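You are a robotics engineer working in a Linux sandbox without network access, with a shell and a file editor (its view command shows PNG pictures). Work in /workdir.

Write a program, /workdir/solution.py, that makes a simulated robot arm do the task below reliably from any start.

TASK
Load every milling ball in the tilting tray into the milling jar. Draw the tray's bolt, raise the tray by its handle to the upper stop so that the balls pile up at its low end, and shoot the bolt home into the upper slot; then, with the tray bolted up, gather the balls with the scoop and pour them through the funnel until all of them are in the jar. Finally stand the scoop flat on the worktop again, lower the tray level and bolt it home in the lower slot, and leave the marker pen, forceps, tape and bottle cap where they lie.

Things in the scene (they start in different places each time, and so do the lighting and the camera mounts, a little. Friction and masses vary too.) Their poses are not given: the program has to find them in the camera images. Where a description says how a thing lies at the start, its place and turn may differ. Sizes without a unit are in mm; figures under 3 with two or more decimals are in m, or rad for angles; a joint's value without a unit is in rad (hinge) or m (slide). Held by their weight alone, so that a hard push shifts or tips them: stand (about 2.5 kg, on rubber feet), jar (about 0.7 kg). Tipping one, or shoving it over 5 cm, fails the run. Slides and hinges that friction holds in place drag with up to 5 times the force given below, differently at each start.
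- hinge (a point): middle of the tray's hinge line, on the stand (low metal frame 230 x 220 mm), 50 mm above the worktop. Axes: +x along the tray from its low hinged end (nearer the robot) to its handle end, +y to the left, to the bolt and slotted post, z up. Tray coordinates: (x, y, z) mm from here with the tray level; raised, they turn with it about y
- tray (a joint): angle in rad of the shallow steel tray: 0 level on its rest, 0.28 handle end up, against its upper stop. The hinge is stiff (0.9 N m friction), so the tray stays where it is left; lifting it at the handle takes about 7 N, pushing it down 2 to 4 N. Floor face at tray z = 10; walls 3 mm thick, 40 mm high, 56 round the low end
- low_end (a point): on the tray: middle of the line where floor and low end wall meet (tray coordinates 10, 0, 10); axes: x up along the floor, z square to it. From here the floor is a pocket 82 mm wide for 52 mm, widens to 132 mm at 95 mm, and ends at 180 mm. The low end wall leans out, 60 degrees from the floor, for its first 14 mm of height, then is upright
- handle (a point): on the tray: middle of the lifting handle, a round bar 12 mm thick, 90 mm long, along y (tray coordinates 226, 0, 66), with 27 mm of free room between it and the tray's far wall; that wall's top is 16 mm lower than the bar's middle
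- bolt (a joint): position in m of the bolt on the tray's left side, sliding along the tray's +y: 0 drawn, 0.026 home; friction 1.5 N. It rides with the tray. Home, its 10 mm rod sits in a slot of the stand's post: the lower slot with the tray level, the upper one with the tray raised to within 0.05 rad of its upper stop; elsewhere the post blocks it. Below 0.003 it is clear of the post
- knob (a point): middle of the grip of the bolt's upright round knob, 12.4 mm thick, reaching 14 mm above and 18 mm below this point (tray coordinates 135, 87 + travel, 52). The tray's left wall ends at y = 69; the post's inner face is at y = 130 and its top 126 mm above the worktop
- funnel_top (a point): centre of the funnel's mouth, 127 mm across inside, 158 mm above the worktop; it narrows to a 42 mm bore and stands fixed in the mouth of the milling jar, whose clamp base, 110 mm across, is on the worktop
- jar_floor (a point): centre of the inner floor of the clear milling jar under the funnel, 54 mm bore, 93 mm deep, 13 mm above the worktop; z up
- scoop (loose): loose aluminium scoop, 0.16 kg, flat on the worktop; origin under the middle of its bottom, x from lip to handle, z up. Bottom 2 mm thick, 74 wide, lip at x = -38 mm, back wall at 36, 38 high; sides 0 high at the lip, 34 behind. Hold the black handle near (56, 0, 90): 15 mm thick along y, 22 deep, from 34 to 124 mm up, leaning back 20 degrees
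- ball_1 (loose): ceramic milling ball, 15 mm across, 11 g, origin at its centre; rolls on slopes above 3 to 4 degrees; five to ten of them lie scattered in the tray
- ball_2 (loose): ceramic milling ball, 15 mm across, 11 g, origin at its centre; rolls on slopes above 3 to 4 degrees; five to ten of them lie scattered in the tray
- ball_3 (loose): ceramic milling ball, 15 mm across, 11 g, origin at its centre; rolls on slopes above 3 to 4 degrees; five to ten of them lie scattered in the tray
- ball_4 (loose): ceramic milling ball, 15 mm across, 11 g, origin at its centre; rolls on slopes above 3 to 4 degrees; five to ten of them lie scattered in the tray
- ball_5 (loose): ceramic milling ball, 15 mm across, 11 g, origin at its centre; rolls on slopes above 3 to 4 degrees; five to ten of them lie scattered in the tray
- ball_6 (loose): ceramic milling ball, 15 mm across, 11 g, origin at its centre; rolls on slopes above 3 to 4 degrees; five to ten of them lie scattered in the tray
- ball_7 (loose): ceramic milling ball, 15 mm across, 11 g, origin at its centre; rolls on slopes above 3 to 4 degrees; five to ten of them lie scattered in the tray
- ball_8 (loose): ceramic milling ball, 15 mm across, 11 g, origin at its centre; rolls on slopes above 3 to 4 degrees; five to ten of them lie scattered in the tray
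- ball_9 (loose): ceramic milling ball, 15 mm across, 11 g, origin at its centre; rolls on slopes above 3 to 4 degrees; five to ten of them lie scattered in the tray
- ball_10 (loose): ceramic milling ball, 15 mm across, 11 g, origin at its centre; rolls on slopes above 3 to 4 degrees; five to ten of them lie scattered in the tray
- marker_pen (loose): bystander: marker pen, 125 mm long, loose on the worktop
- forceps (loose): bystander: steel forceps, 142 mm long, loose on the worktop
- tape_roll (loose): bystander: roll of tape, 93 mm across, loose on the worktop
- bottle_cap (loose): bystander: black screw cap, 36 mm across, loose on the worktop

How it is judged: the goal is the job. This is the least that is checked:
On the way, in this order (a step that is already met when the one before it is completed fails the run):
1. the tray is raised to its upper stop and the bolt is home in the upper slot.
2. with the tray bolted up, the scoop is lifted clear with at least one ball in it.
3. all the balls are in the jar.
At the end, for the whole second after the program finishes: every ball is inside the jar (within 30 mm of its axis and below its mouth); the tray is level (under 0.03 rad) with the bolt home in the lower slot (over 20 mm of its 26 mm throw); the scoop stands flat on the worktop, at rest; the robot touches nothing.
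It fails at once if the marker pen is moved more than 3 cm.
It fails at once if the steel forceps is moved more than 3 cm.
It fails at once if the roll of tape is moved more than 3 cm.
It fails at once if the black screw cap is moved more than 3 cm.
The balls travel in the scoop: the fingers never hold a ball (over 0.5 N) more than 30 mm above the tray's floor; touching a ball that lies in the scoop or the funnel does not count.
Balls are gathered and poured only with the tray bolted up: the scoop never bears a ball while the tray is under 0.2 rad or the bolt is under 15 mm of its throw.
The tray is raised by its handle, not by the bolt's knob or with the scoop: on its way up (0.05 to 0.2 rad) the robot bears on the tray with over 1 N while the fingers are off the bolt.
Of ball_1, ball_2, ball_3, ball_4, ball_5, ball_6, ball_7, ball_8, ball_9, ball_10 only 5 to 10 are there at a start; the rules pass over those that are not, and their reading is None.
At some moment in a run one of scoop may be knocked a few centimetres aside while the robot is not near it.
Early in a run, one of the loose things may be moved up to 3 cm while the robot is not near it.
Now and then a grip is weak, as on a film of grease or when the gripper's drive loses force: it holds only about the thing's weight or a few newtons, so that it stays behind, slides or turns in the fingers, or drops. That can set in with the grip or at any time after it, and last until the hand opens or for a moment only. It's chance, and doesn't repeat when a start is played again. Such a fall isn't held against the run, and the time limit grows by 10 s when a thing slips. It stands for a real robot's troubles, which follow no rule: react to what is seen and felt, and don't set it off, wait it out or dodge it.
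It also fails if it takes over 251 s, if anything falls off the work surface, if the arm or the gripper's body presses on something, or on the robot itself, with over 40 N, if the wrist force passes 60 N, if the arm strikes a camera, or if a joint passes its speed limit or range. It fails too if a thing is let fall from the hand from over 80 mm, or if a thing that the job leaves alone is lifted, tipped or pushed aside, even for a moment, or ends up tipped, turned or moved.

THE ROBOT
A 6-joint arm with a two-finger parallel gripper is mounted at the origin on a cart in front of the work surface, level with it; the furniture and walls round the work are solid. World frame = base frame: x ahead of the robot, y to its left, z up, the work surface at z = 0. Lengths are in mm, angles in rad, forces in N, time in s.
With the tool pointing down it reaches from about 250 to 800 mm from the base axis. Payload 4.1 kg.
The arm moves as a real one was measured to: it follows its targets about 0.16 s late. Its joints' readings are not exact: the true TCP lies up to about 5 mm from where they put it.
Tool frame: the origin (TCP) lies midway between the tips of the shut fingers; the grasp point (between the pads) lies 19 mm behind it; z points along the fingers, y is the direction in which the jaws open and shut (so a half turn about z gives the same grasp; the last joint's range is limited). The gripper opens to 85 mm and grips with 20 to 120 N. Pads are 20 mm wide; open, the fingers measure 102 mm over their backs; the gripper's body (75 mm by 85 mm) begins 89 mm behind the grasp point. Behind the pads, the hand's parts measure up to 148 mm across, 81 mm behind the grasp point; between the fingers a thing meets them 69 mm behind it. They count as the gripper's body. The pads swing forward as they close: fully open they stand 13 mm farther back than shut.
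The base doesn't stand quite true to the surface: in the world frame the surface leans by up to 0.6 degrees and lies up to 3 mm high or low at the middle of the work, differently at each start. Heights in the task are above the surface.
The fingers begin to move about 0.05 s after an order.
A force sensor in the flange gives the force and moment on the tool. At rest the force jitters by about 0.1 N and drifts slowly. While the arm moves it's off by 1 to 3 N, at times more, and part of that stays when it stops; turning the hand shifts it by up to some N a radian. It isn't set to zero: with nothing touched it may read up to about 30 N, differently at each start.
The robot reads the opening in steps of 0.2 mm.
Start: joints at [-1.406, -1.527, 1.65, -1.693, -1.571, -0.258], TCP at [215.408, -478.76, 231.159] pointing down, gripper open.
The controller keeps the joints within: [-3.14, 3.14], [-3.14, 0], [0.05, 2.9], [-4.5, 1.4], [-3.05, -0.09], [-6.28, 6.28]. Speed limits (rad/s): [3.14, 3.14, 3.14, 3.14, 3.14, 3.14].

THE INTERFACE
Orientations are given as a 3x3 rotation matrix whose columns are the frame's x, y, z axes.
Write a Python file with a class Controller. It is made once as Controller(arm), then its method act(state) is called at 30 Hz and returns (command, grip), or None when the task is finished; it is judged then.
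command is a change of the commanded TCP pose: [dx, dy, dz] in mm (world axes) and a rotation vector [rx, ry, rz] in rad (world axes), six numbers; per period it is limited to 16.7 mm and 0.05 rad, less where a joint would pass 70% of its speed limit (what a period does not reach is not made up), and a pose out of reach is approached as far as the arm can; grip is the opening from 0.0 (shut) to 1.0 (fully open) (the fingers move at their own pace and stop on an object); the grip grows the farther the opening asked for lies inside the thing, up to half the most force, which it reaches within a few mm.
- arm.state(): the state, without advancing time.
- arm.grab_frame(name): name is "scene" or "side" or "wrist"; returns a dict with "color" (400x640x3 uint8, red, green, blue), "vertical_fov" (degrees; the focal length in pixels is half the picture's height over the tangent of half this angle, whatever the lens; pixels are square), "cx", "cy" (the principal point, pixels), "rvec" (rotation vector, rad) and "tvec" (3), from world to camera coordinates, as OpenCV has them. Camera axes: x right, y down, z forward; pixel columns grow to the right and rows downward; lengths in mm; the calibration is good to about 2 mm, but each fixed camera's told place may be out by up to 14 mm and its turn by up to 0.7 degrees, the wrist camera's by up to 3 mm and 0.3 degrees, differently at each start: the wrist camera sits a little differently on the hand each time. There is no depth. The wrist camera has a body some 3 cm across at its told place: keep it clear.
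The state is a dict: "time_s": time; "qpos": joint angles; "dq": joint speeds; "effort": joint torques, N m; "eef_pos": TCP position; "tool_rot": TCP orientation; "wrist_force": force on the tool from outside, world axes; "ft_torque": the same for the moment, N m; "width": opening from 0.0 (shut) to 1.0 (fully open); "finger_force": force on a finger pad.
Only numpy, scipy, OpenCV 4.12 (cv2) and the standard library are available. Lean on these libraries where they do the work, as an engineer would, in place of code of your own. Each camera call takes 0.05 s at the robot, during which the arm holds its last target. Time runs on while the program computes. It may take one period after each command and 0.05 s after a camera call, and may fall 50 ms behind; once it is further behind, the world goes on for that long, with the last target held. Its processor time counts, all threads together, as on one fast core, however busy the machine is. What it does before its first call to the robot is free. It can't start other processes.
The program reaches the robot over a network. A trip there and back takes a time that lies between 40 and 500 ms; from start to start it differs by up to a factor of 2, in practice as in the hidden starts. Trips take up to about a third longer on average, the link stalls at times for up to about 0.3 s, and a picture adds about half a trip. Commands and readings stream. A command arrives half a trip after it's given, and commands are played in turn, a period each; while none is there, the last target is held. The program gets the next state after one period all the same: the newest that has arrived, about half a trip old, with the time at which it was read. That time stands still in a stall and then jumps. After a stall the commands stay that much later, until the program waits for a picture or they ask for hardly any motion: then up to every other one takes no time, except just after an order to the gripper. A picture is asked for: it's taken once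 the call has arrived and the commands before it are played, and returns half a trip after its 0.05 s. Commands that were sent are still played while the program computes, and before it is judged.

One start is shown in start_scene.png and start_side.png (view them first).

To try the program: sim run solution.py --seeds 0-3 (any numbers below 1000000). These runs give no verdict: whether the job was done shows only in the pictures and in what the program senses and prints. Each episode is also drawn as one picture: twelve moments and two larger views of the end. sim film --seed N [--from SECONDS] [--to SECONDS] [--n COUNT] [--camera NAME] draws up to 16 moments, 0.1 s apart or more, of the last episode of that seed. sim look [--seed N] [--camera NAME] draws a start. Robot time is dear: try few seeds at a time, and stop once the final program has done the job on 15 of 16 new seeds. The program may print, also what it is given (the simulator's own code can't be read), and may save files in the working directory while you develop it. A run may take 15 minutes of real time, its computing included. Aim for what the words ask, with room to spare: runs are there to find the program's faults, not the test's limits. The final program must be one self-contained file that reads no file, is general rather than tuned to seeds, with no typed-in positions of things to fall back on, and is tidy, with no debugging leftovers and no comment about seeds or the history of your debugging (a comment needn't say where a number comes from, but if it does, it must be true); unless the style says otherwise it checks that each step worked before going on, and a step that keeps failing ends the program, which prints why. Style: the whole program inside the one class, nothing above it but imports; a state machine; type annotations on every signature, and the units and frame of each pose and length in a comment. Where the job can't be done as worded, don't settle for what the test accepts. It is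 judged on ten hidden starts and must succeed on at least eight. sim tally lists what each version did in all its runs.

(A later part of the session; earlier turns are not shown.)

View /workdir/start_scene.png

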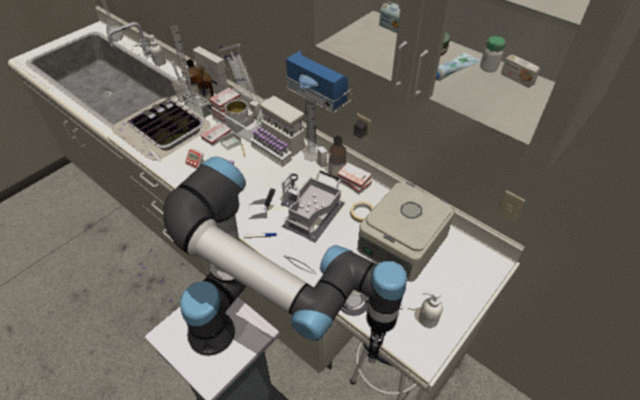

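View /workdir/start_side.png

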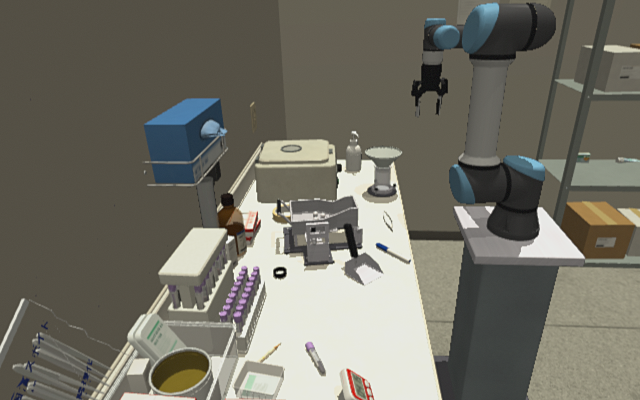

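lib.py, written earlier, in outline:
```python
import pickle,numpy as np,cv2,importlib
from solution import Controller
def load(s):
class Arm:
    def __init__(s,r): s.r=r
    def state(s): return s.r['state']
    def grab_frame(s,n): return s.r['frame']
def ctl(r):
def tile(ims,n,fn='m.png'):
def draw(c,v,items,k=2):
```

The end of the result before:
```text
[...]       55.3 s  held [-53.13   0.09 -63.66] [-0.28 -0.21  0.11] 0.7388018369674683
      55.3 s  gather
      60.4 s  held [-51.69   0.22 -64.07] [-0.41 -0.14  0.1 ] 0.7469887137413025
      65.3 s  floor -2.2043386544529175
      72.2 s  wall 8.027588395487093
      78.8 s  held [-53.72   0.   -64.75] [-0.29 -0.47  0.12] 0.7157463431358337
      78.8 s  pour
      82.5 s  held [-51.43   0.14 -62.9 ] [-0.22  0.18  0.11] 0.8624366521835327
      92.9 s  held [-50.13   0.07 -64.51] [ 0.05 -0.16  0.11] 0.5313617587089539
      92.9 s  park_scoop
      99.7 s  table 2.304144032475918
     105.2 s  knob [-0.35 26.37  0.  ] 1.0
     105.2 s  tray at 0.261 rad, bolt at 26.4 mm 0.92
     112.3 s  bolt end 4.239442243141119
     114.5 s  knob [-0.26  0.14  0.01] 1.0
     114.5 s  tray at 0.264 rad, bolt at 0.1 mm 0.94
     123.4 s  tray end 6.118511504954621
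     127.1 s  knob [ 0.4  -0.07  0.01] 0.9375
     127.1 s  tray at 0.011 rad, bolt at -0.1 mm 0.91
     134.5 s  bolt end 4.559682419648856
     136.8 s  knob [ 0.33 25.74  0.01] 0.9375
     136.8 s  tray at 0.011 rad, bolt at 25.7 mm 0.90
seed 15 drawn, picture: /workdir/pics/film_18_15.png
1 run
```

```bash
cd /workdir; python3 -c "
from lib import *
ims=[]
for s in (13,15):
  o=load(s)
  for i in (9,10,13,15,16,17,18,19,20,21,22,27):
    c,v=ctl(o['view'][i]);ims.append(v['colour'][:300,80:560,::-1].astype('uint8'))
tile(ims,4);plot(o,58,101,'m2.png')"
```

View /workdir/m.png

View /workdir/m2.png

View /workdir/pics/film_18_15.png

```text
Traceback (most recent call last):
  File "<string>", line 7, in <module>
    c,v=ctl(o['view'][i]);ims.append(v['colour'][:300,80:560,::-1].astype('uint8'))
            ~~~~~~~~~^^^
IndexError: list index out of range
```

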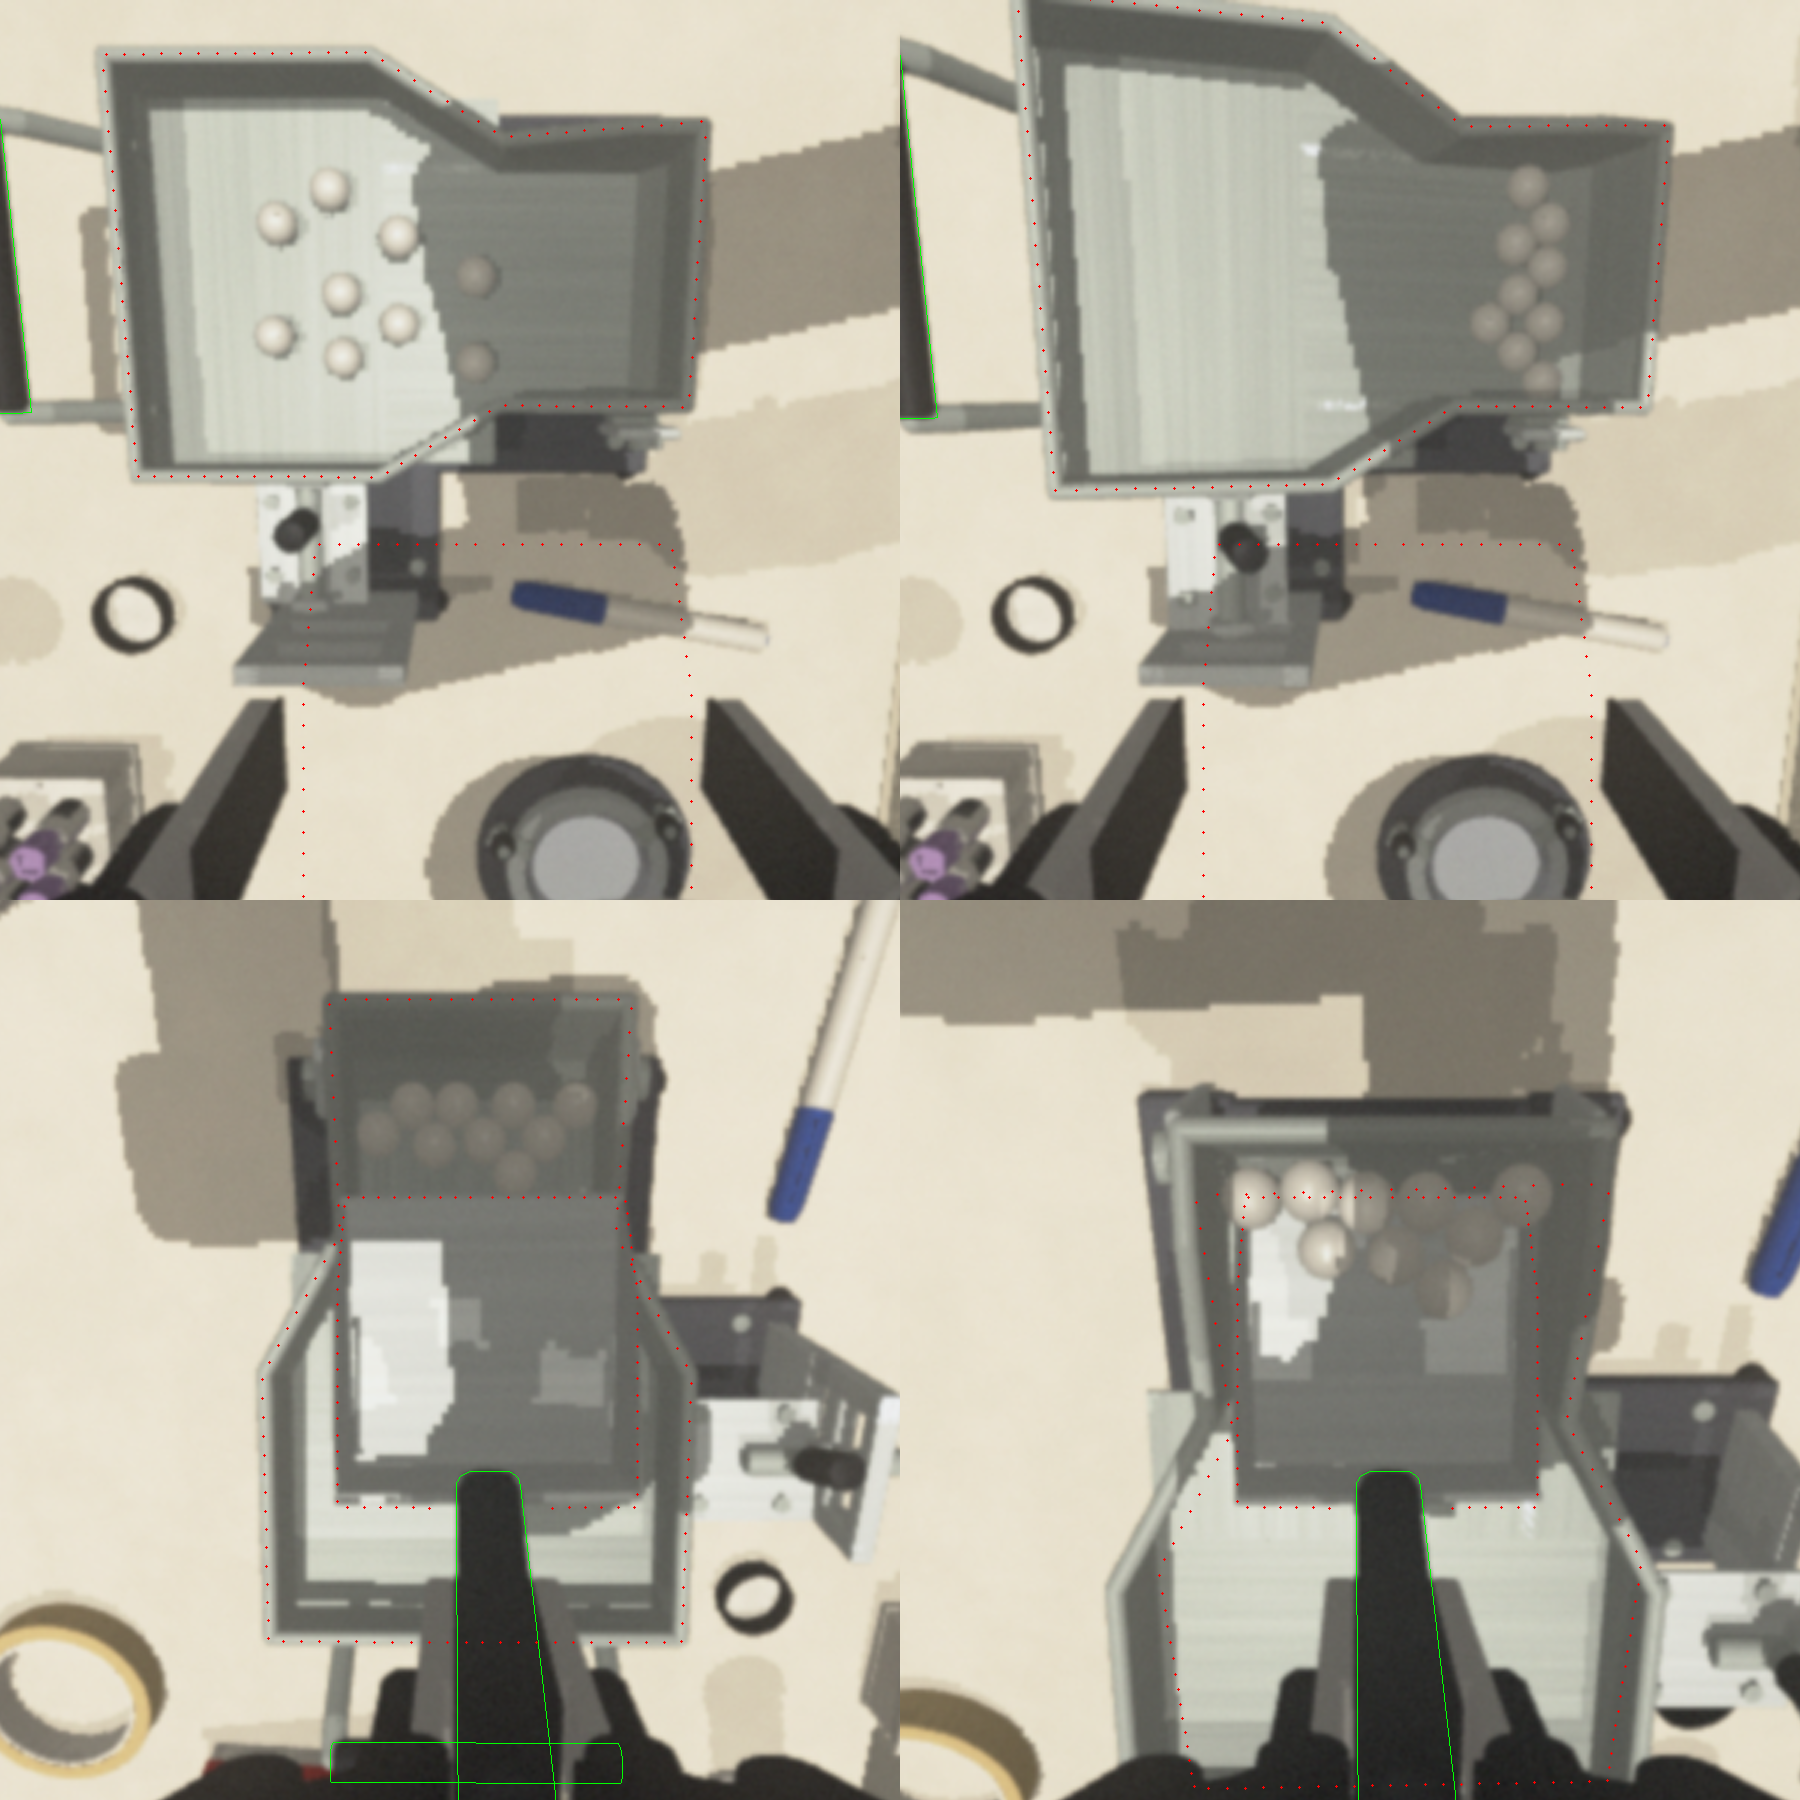

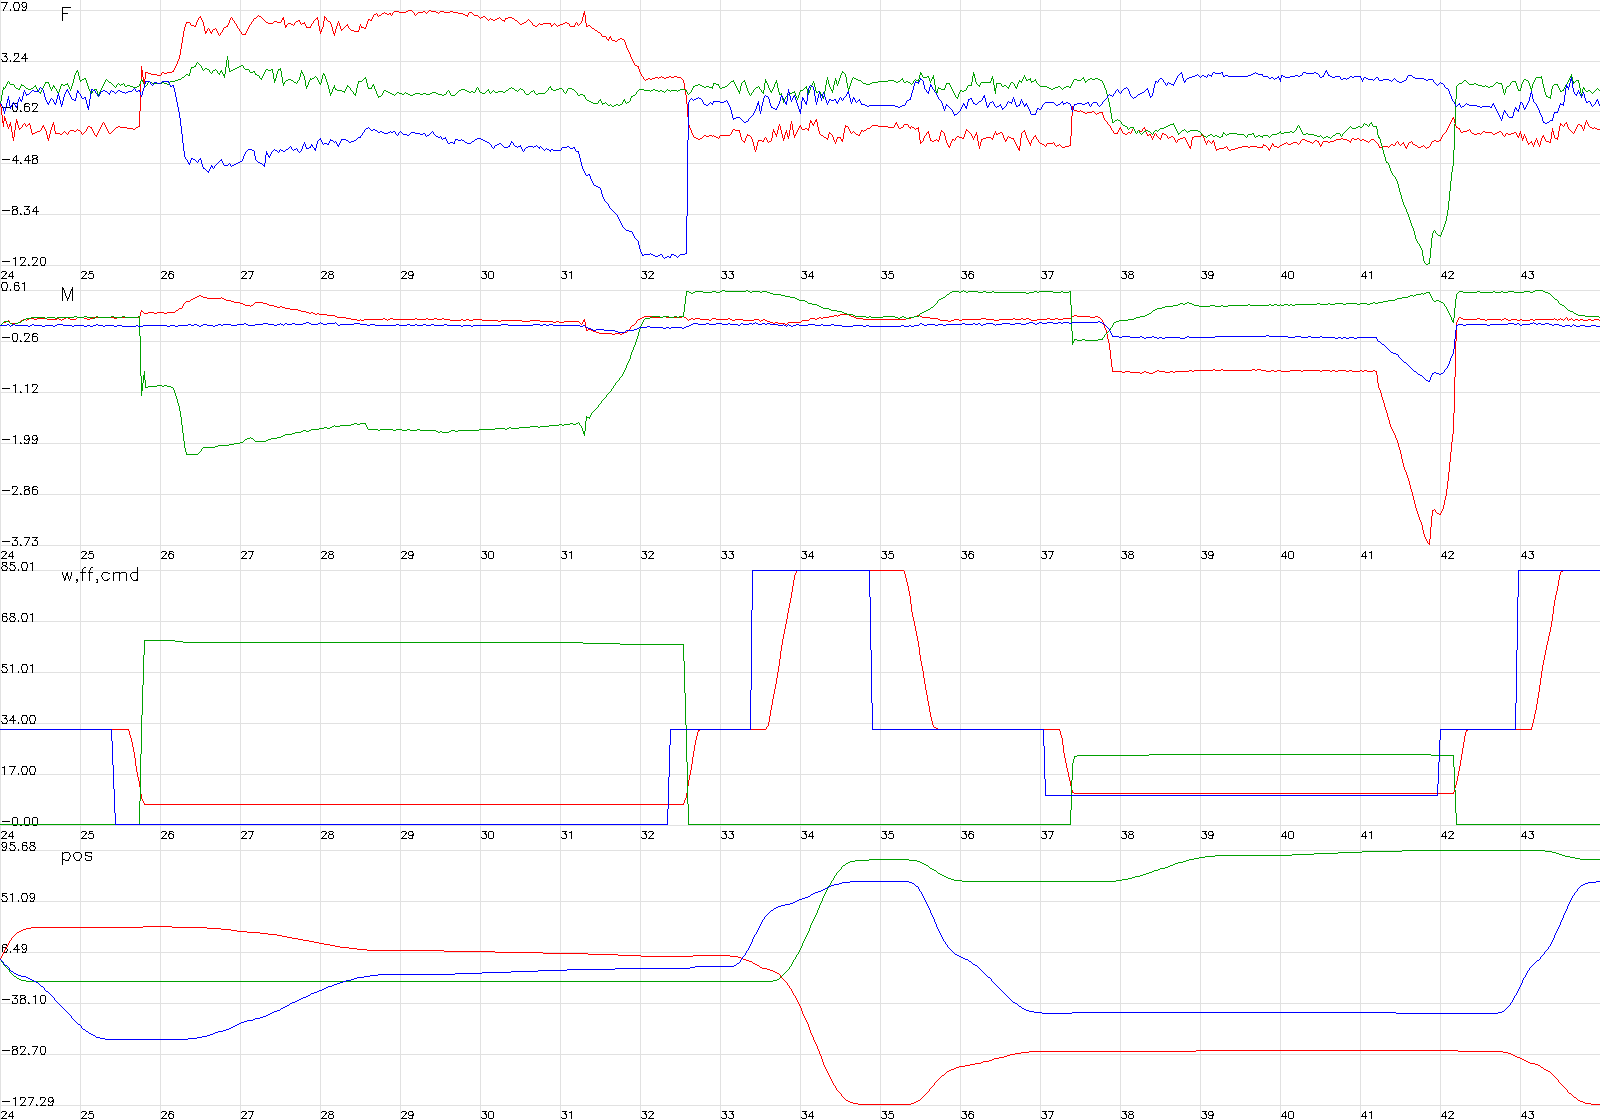

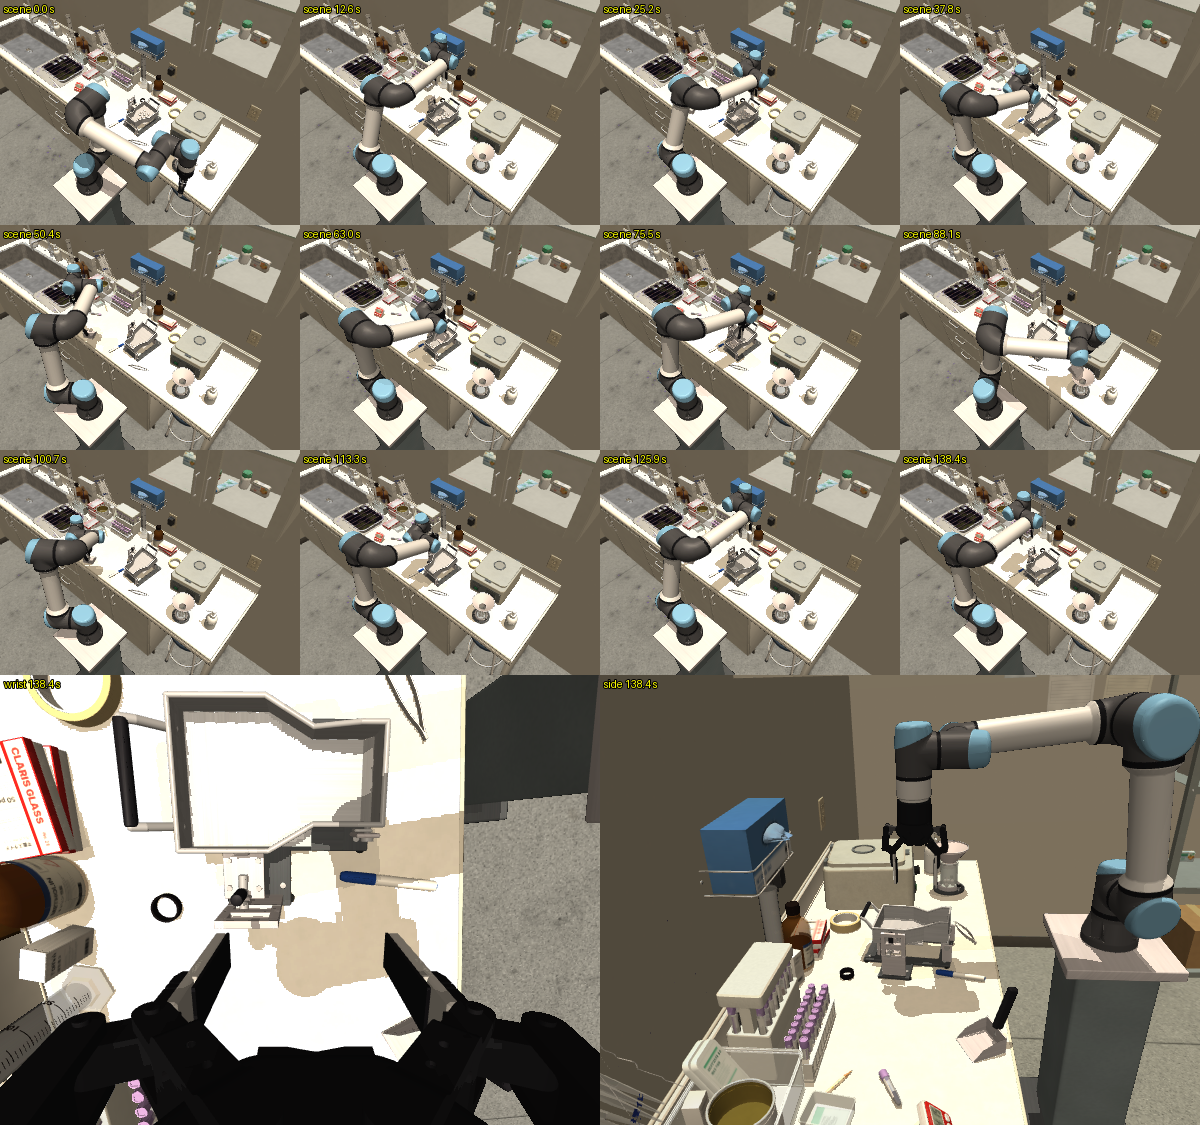

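```bash
cd /workdir; python3 -c "
from lib import *
ims=[]
for s in (13,15):
  o=load(s)
  for i in (9,10,13,15,16,17,18,19,20,21,22,23):
    c,v=ctl(o['view'][i]);ims.append(v['colour'][:300,80:560,::-1].astype('uint8'))
tile(ims,4);plot(o,58,101,'m2.png')"
```

View /workdir/m.png

View /workdir/m2.png

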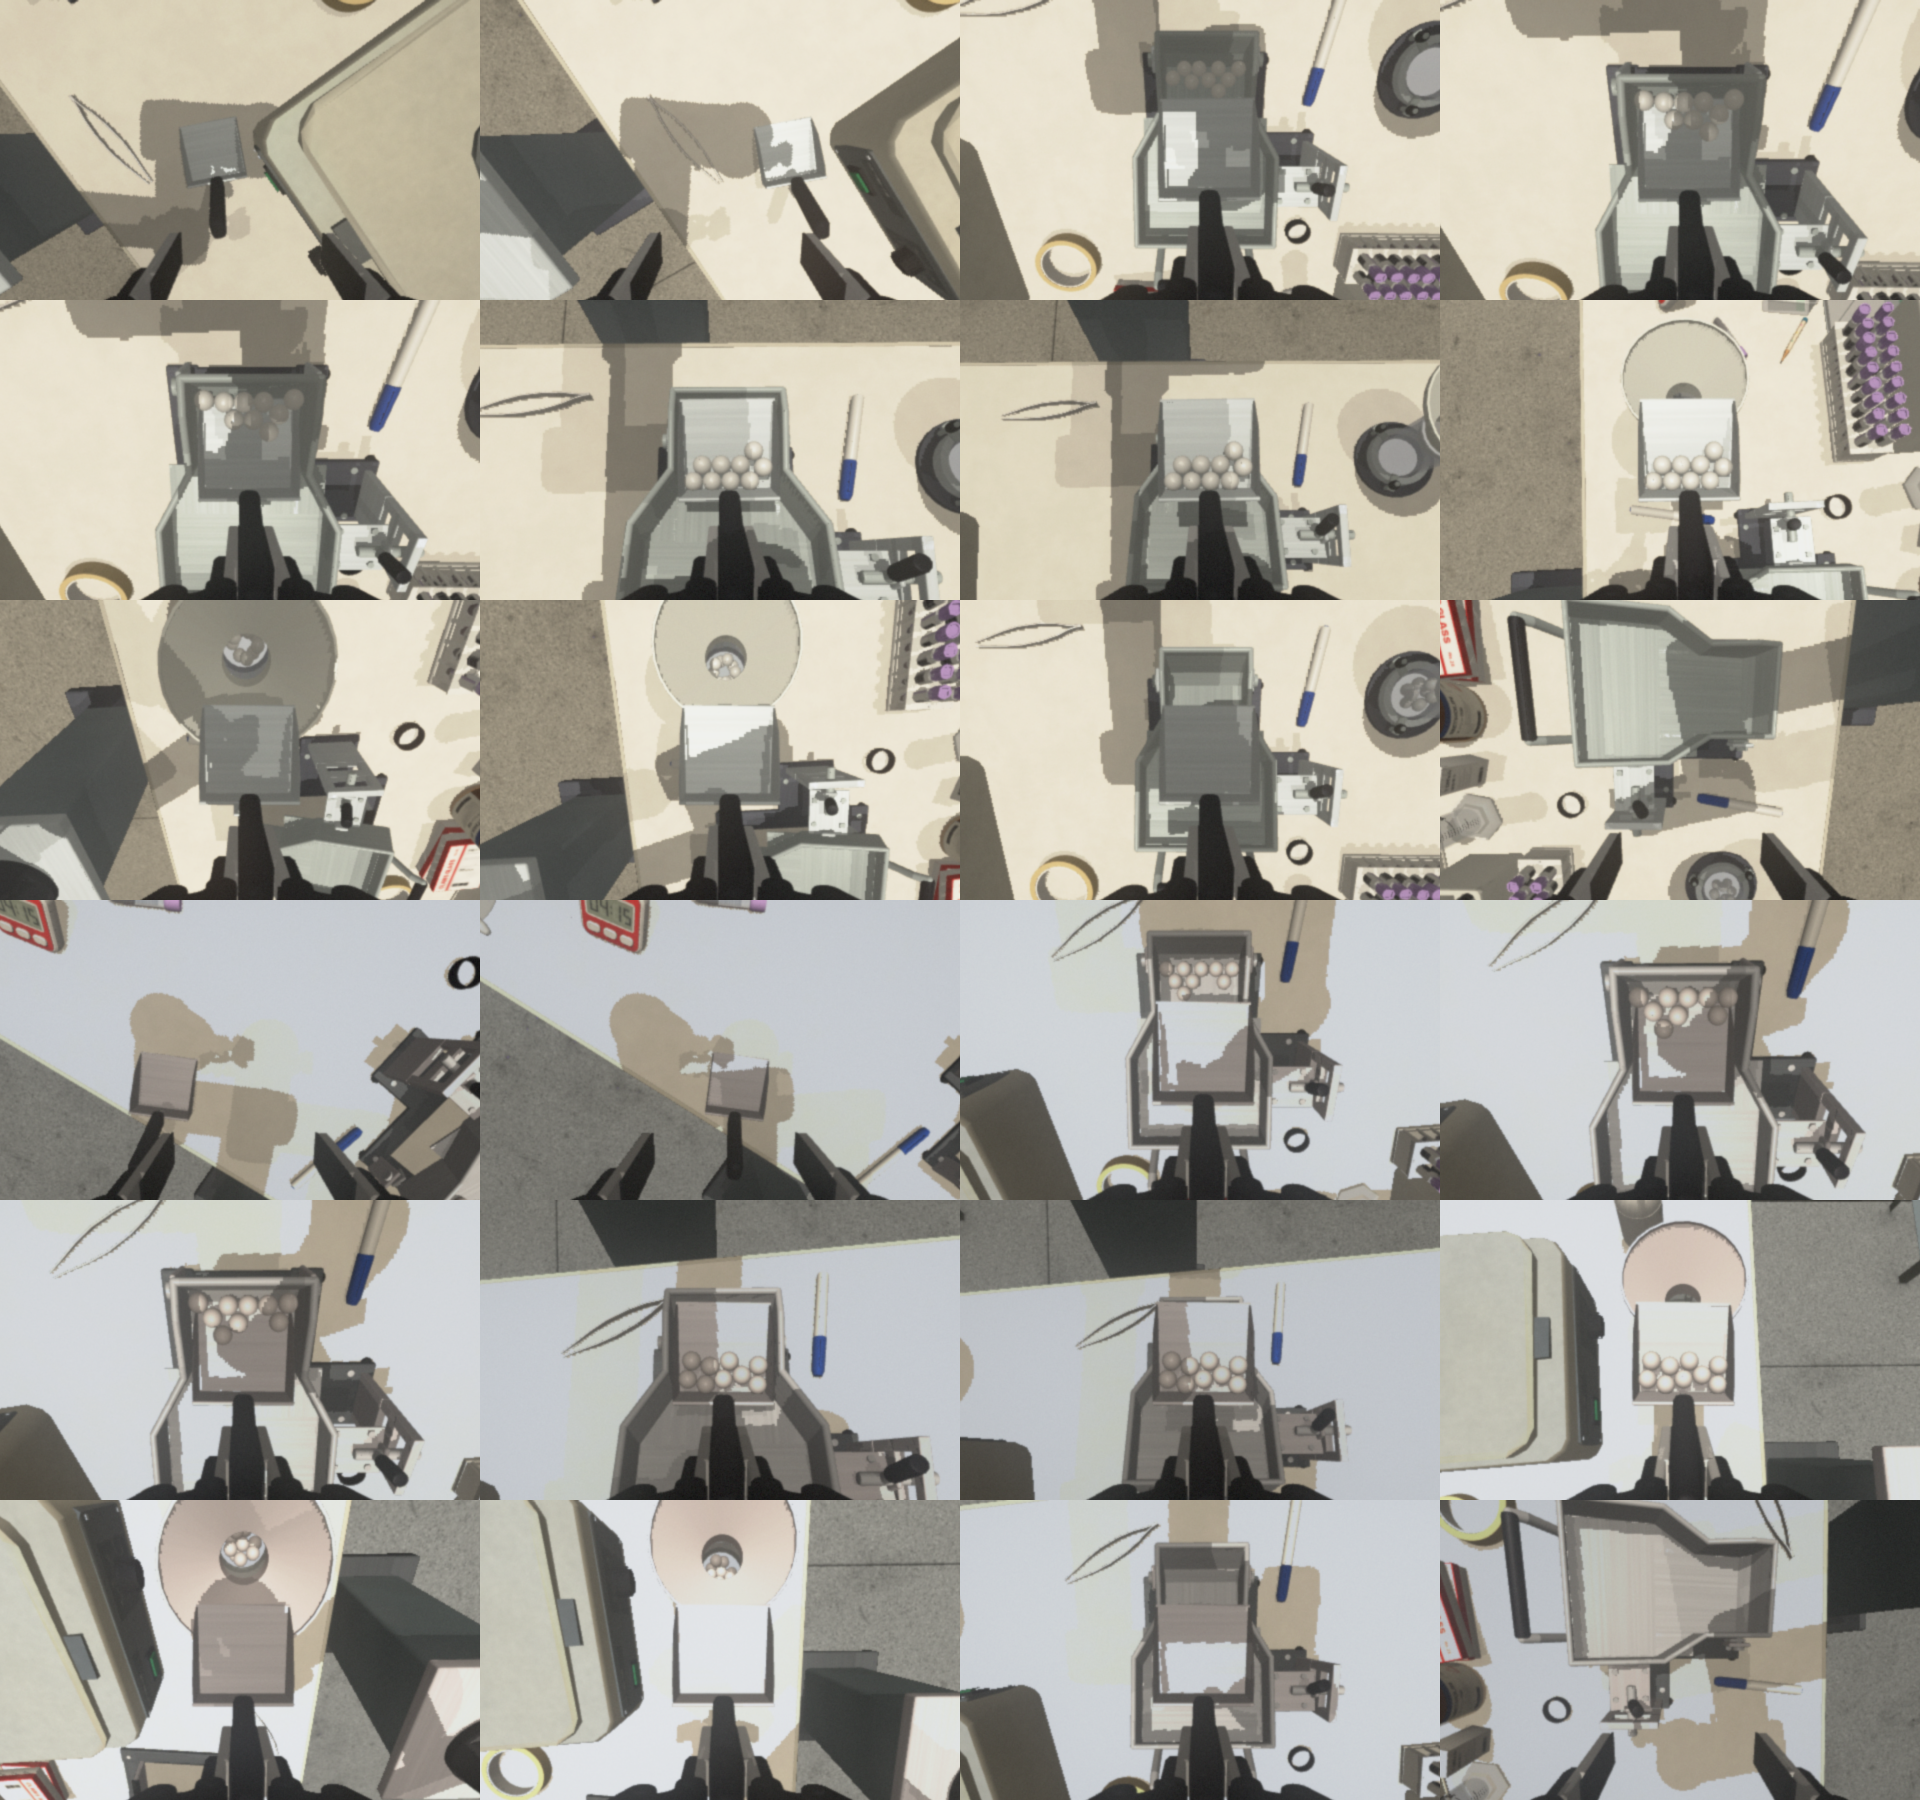

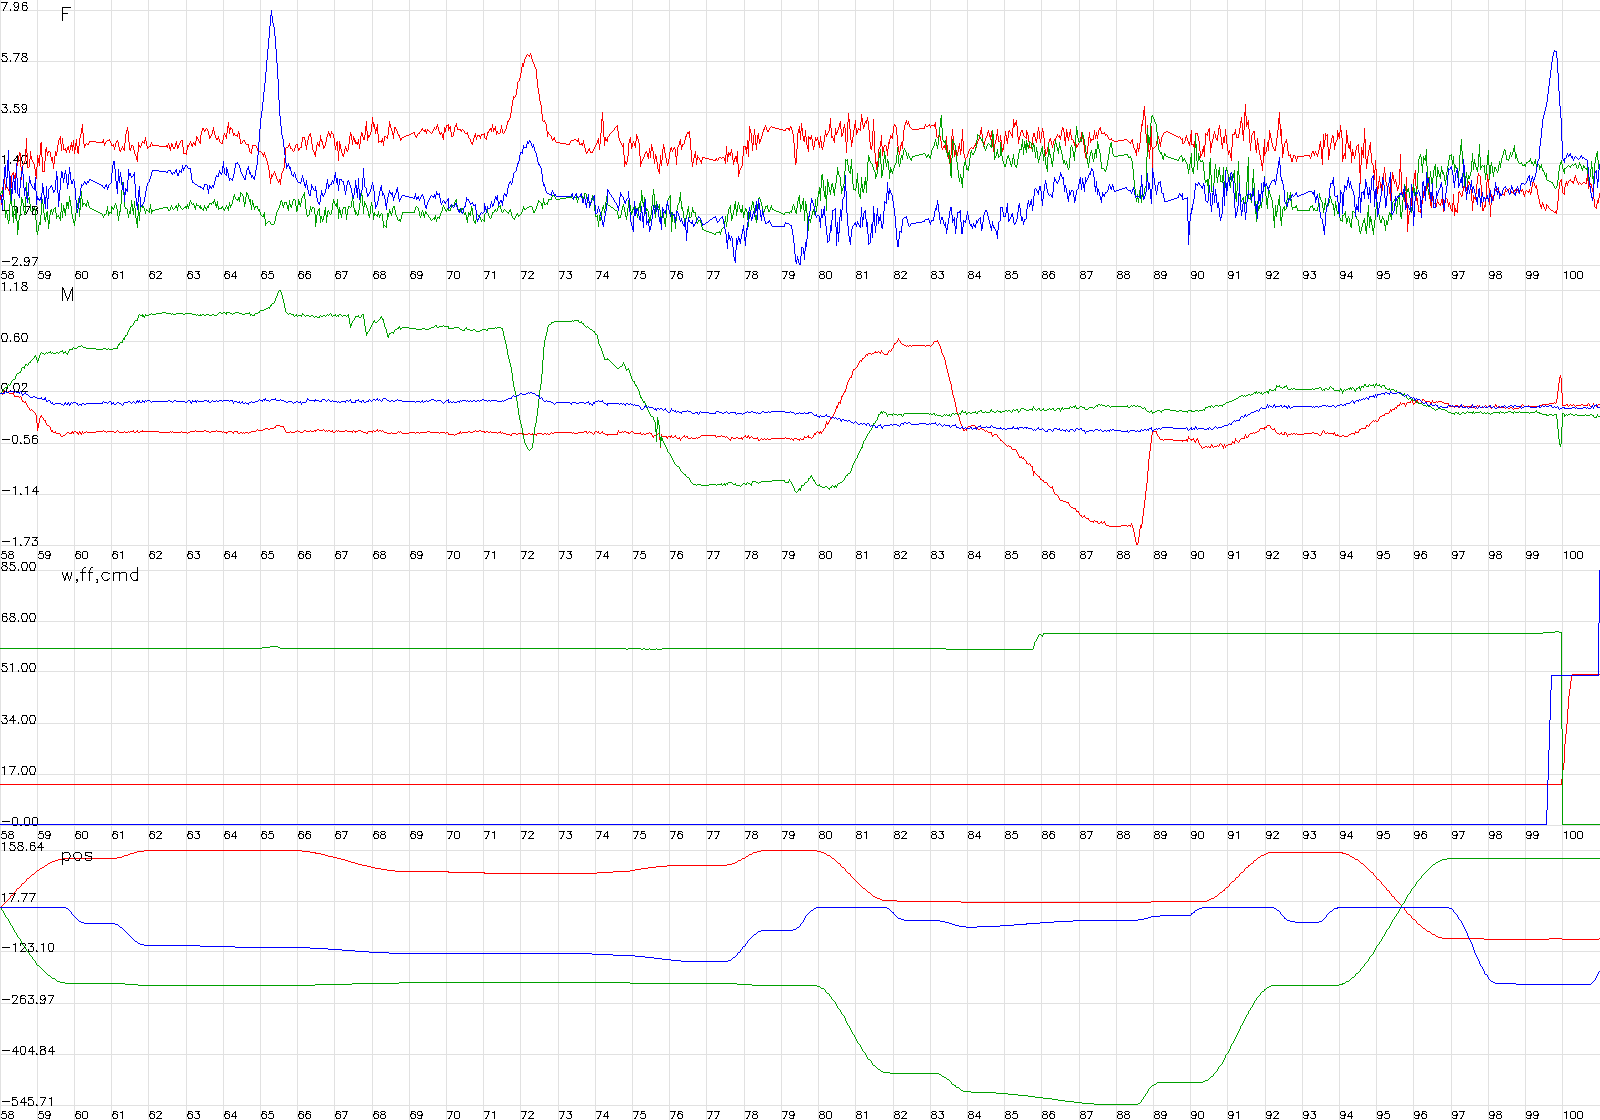

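```bash
cd /workdir; python3 -c "
from lib import *
o=load(13);plot(o,58,95,'m2.png')
ims=[]
for s in (13,15):
  o=load(s)
  for i in (11,12,19,21):
    c,v=ctl(o['view'][i]);v['colour']=255*(v['colour']/255)**.6;ims.append(draw(c,v,[('scoop',v['hand']@c.held)],3)[240:1050,750:1230])
tile(ims,4)"
```

View /workdir/m.png

View /workdir/m2.png

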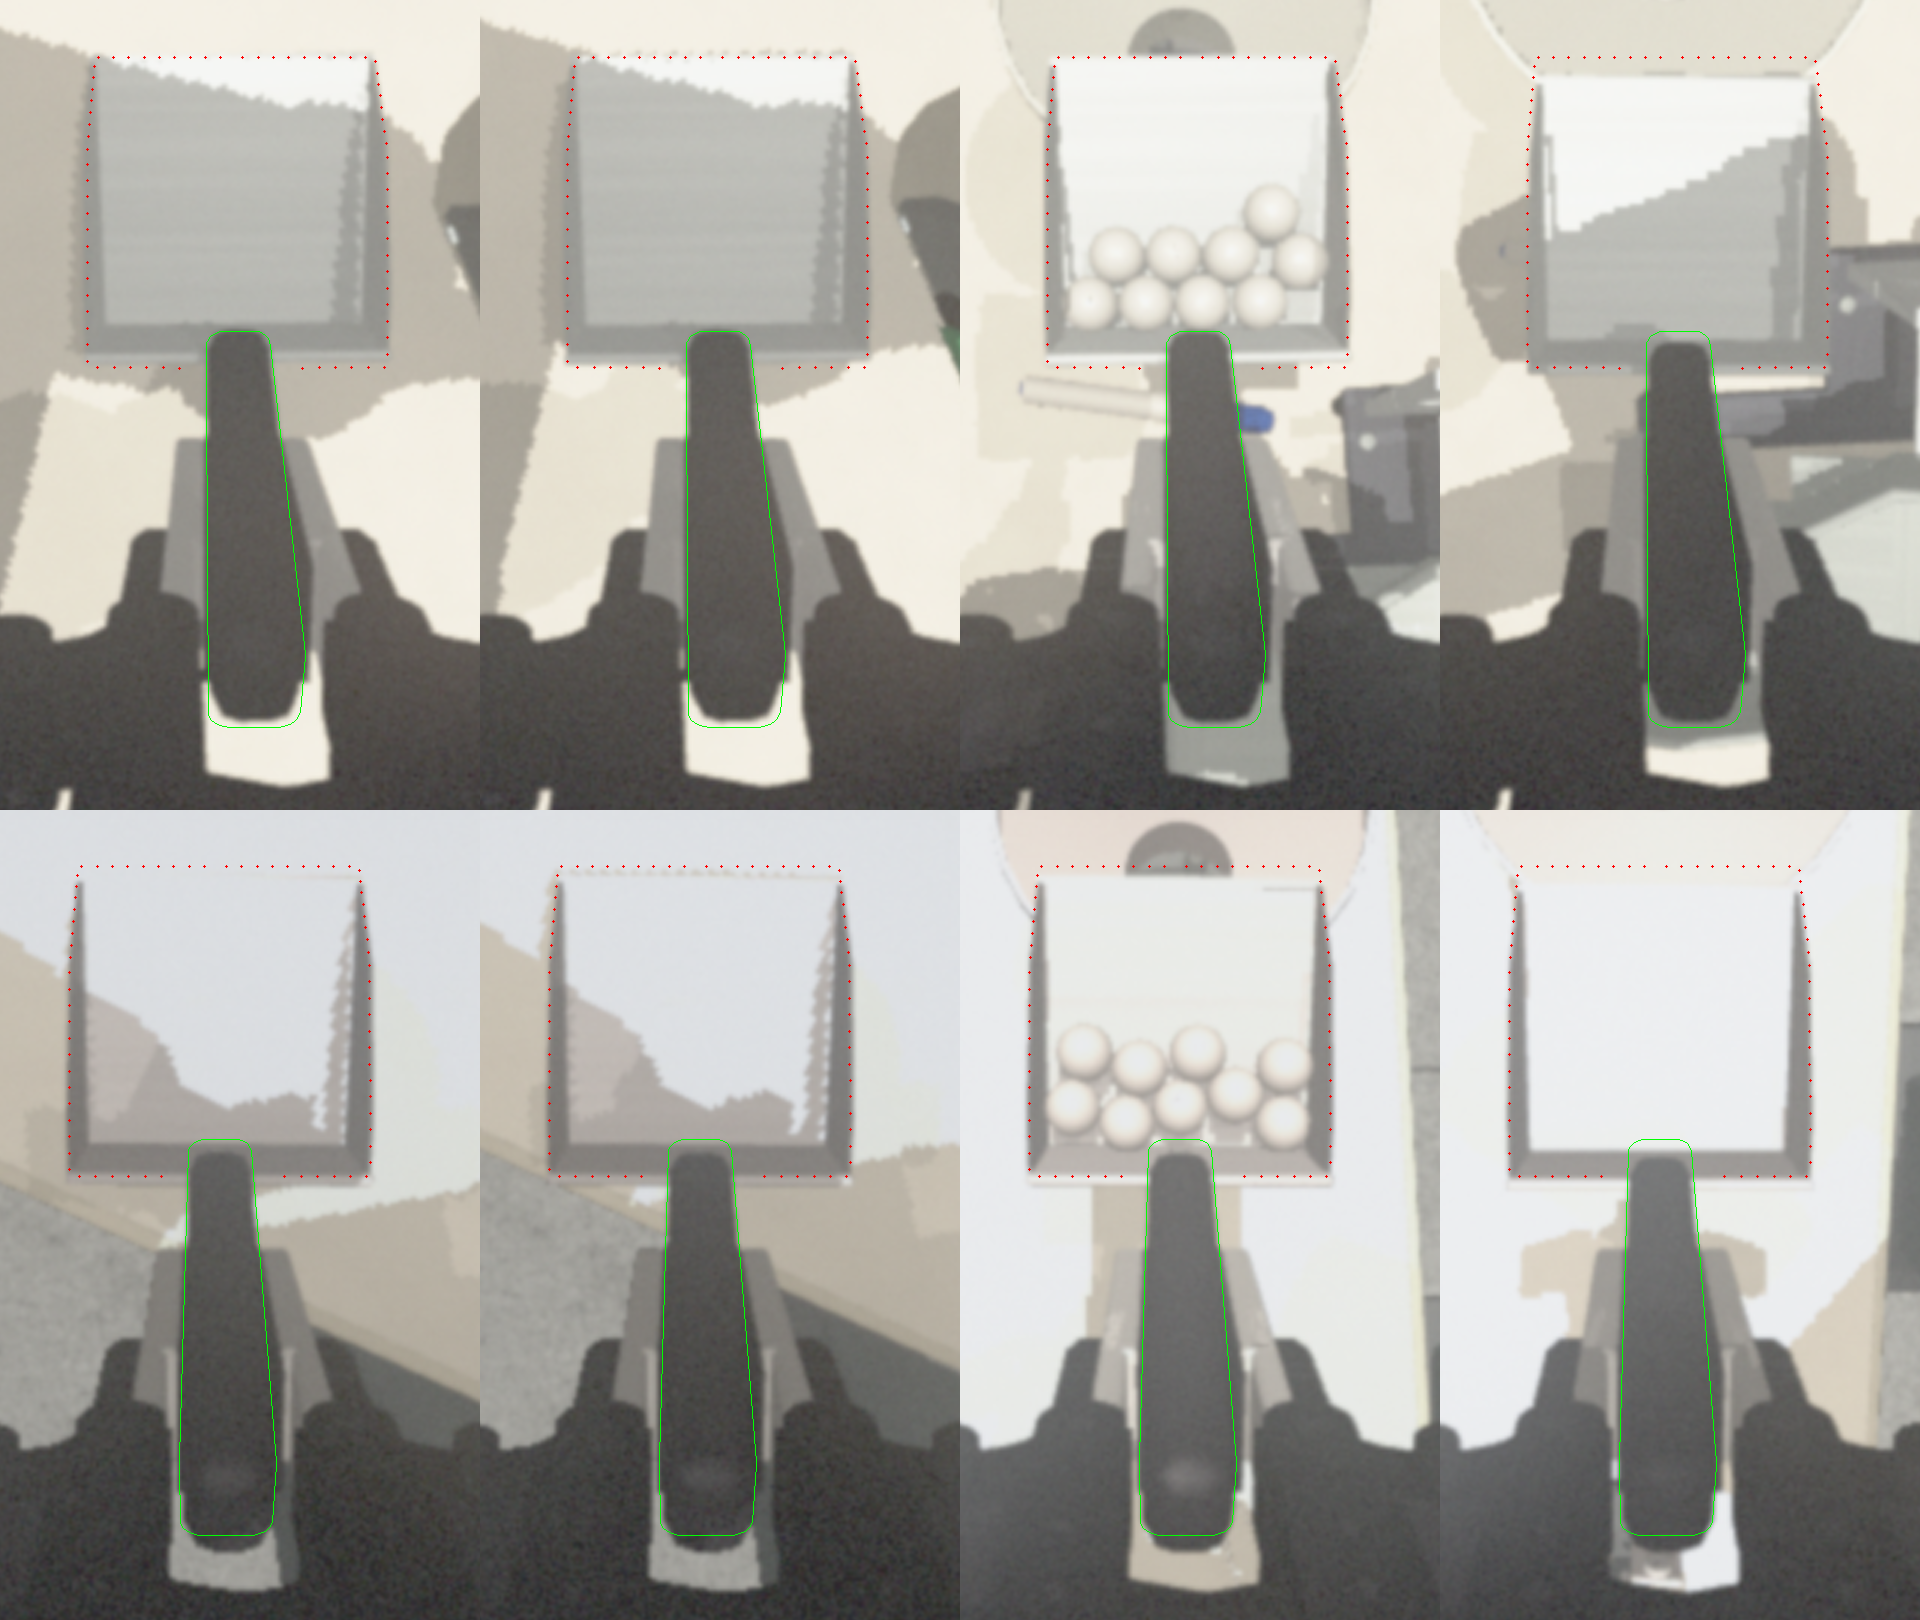

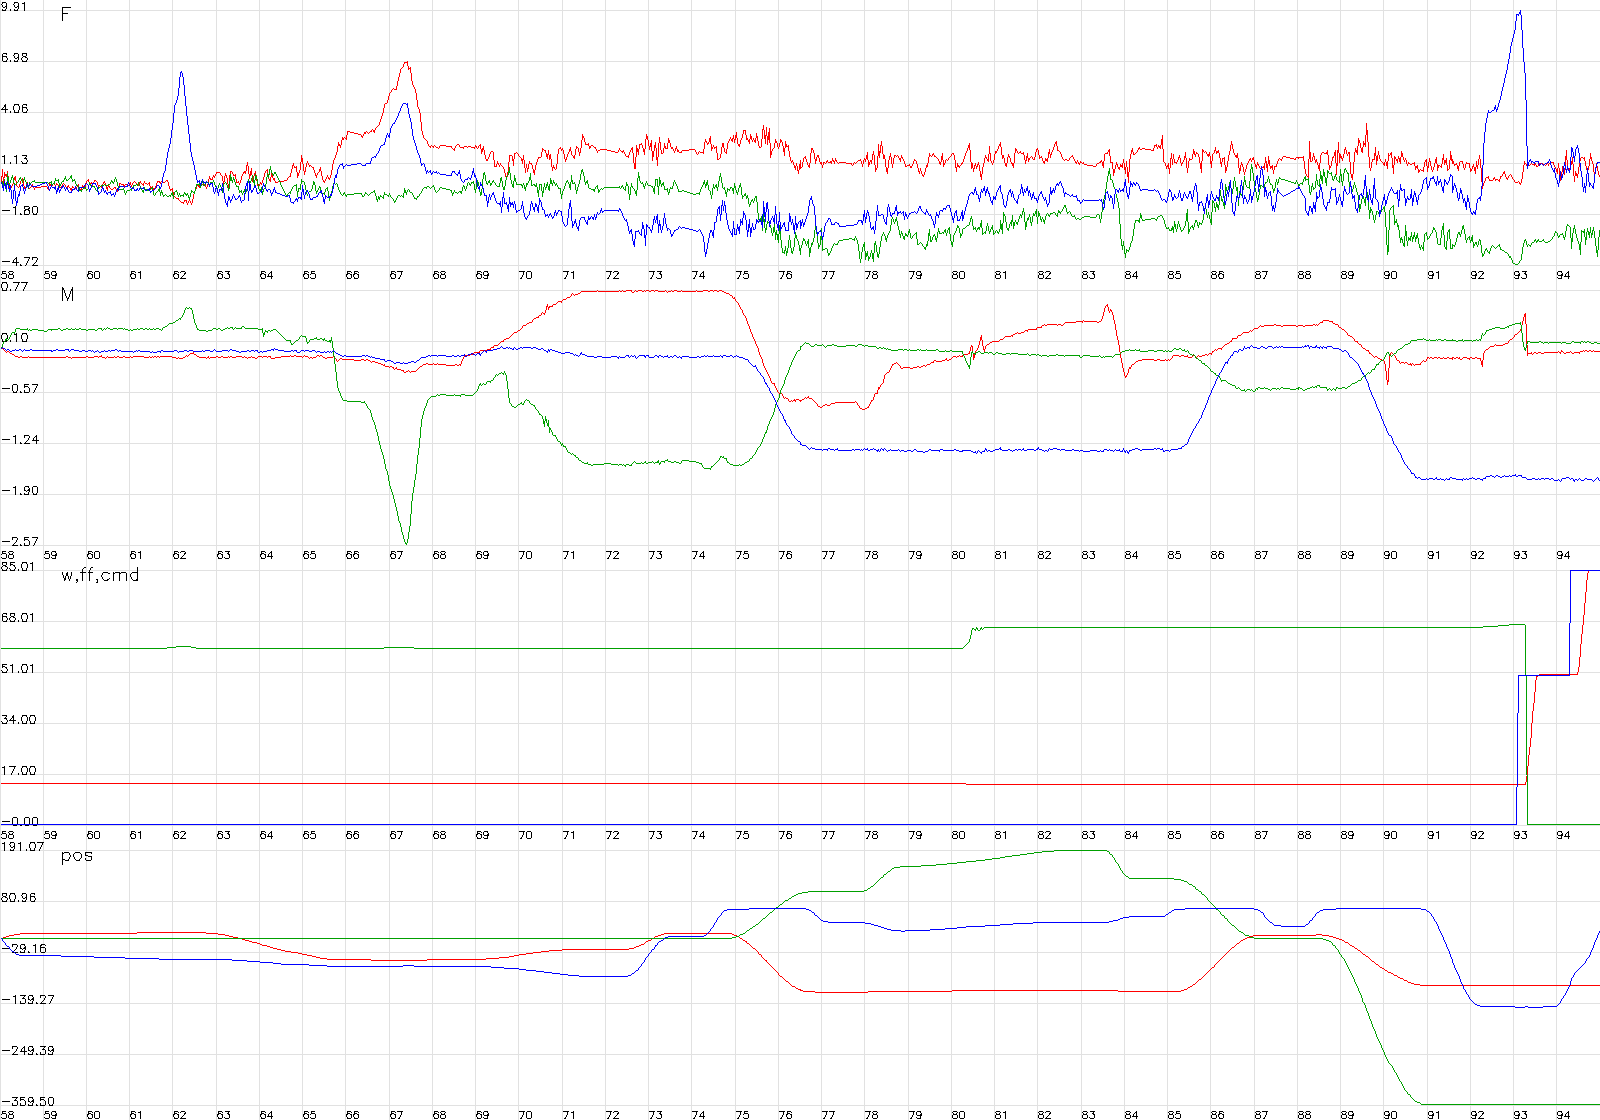

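```bash
cd /workdir; cat > t5.py <<'E'
from lib import *
import sys
def paired(c,h,k,st): return np.vstack([c._marks(h,k,st),c._marks([(x,-y,z) for x,y,z in h[::-1]],k,st)])
def tray(c,g):
    m=dict(c._build_models()['tray']); m['marks']=paired(c,[(g[0],0,g[1]),(g[0],g[2],g[1]),(g[3],g[2],g[4]),(g[5],g[6],g[8]),(g[7],g[6],g[8]),(g[7],0,g[8])],c.BEAD,6.); return m
S=[]
for s in (13,15):
    o=load(s);V=o['view']
    for grp,k in (((4,5,6),6),((7,8,13,14,18,22,23,24),9)):
        vs=[]
        for i in grp:
            c,v=ctl(V[i]);c.held=V[13]['held']
            if V[i]['state']['width']<.3: c._mask_scoop(v)
            vs.append(v)
        S.append([c,vs,V[k]['tray']])
def cost(g,verbose=False):
    tot=0
    for e in S:
        c,vs,T=e;c.models['tray']=tray(c,g)
        T,q=c._fit('tray',T,vs,(5,5,5,.02,.03,.03),(3,2,2))
        out=[]
        for v in vs:
            Tv,q=c._fit('tray',T,[v],(1,1,1,.003,.003,.003),(2,2))
            J,f,w=c._match(c.models['tray'],Tv,v,2);tot+=np.sum(w*np.exp(-f**2/.5))
            if verbose:
                Tv,q=c._fit('tray',T,[v],(5,5,5,.02,.05,.02),(3,2,2));D=np.linalg.inv(T)@Tv;out.append(f"{c._angles(D)[1]:.3f}/{D[2,3]:.1f}")
        if verbose: print(T[:3,3],np.round(c._angles(T),3).tolist(),out)
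    return tot
g=np.array([.2,66,42.8,62,49,105,67.8,191.8,49]);best=cost(g,True);print(best)
dirs=list(np.eye(9))+[np.array([0,0,0,0,1,0,0,0,1.]),np.array([0,1,0,0,1,0,0,0,1.]),np.array([1,0,0,1,0,1,0,1,0.])]
for st in (1,.5,.25):
    for d in dirs:
        for sg in (1,-1):
            while (x:=cost(g+sg*st*d))>best: best=x;g=g+sg*st*d
    print(g,best)
cost(g,True)
E
time python3 t5.py
```

```text
[471.71 156.64  53.03] [-0.005, 0.005, -0.004] ['0.007/-0.1', '0.031/4.0', '0.015/2.6']
[469.57 156.46  53.8 ] [-0.005, -0.251, -0.002] ['0.001/0.1', '0.005/0.3', '-0.016/1.3', '-0.016/0.7', '-0.005/-0.1', '-0.020/-0.4', '0.004/0.2', '0.003/0.2']
[455.05  92.17  48.11] [-0.096, -0.011, 0.017] ['0.001/-0.3', '0.006/0.7', '0.023/3.3']
[452.53  91.32  50.47] [-0.109, -0.248, -0.011] ['-0.011/-0.5', '-0.007/-0.4', '-0.041/-0.4', '0.022/4.9', '-0.006/0.5', '-0.031/-0.2', '-0.006/-0.3', '-0.004/-0.2']
1854.1181058781995
[  1.2  65.   42.8  63.   50.  105.   67.8 192.8  50. ] 2035.5634150817536
[  0.7  65.   42.8  63.5  50.5 105.5  67.8 192.3  50.5] 2089.1704360629383
[  0.7   64.75  43.05  63.5   50.5  105.5   67.8  192.3   50.75] 2093.2601533632414
[471.22 157.24  54.23] [-0.003, 0.011, 0.008] ['0.020/0.8', '-0.005/-0.9', '-0.002/0.2']
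[468.35 156.86  55.5 ] [-0.007, -0.236, -0.0] ['-0.002/0.1', '-0.002/0.1', '-0.020/-1.2', '0.001/1.4', '0.010/-0.8', '-0.015/-1.5', '-0.001/0.1', '-0.003/0.0']
[454.6   92.6   49.73] [-0.099, -0.004, 0.014] ['0.023/0.6', '-0.008/-1.1', '0.010/1.6']
[451.82  92.01  51.75] [-0.107, -0.243, 0.003] ['-0.003/0.0', '0.000/0.1', '-0.029/-2.3', '0.031/4.0', '0.006/-0.6', '-0.020/-1.0', '0.002/0.2', '0.002/0.1']

real	0m12.743s
user	0m13.136s
sys	0m0.100s
```

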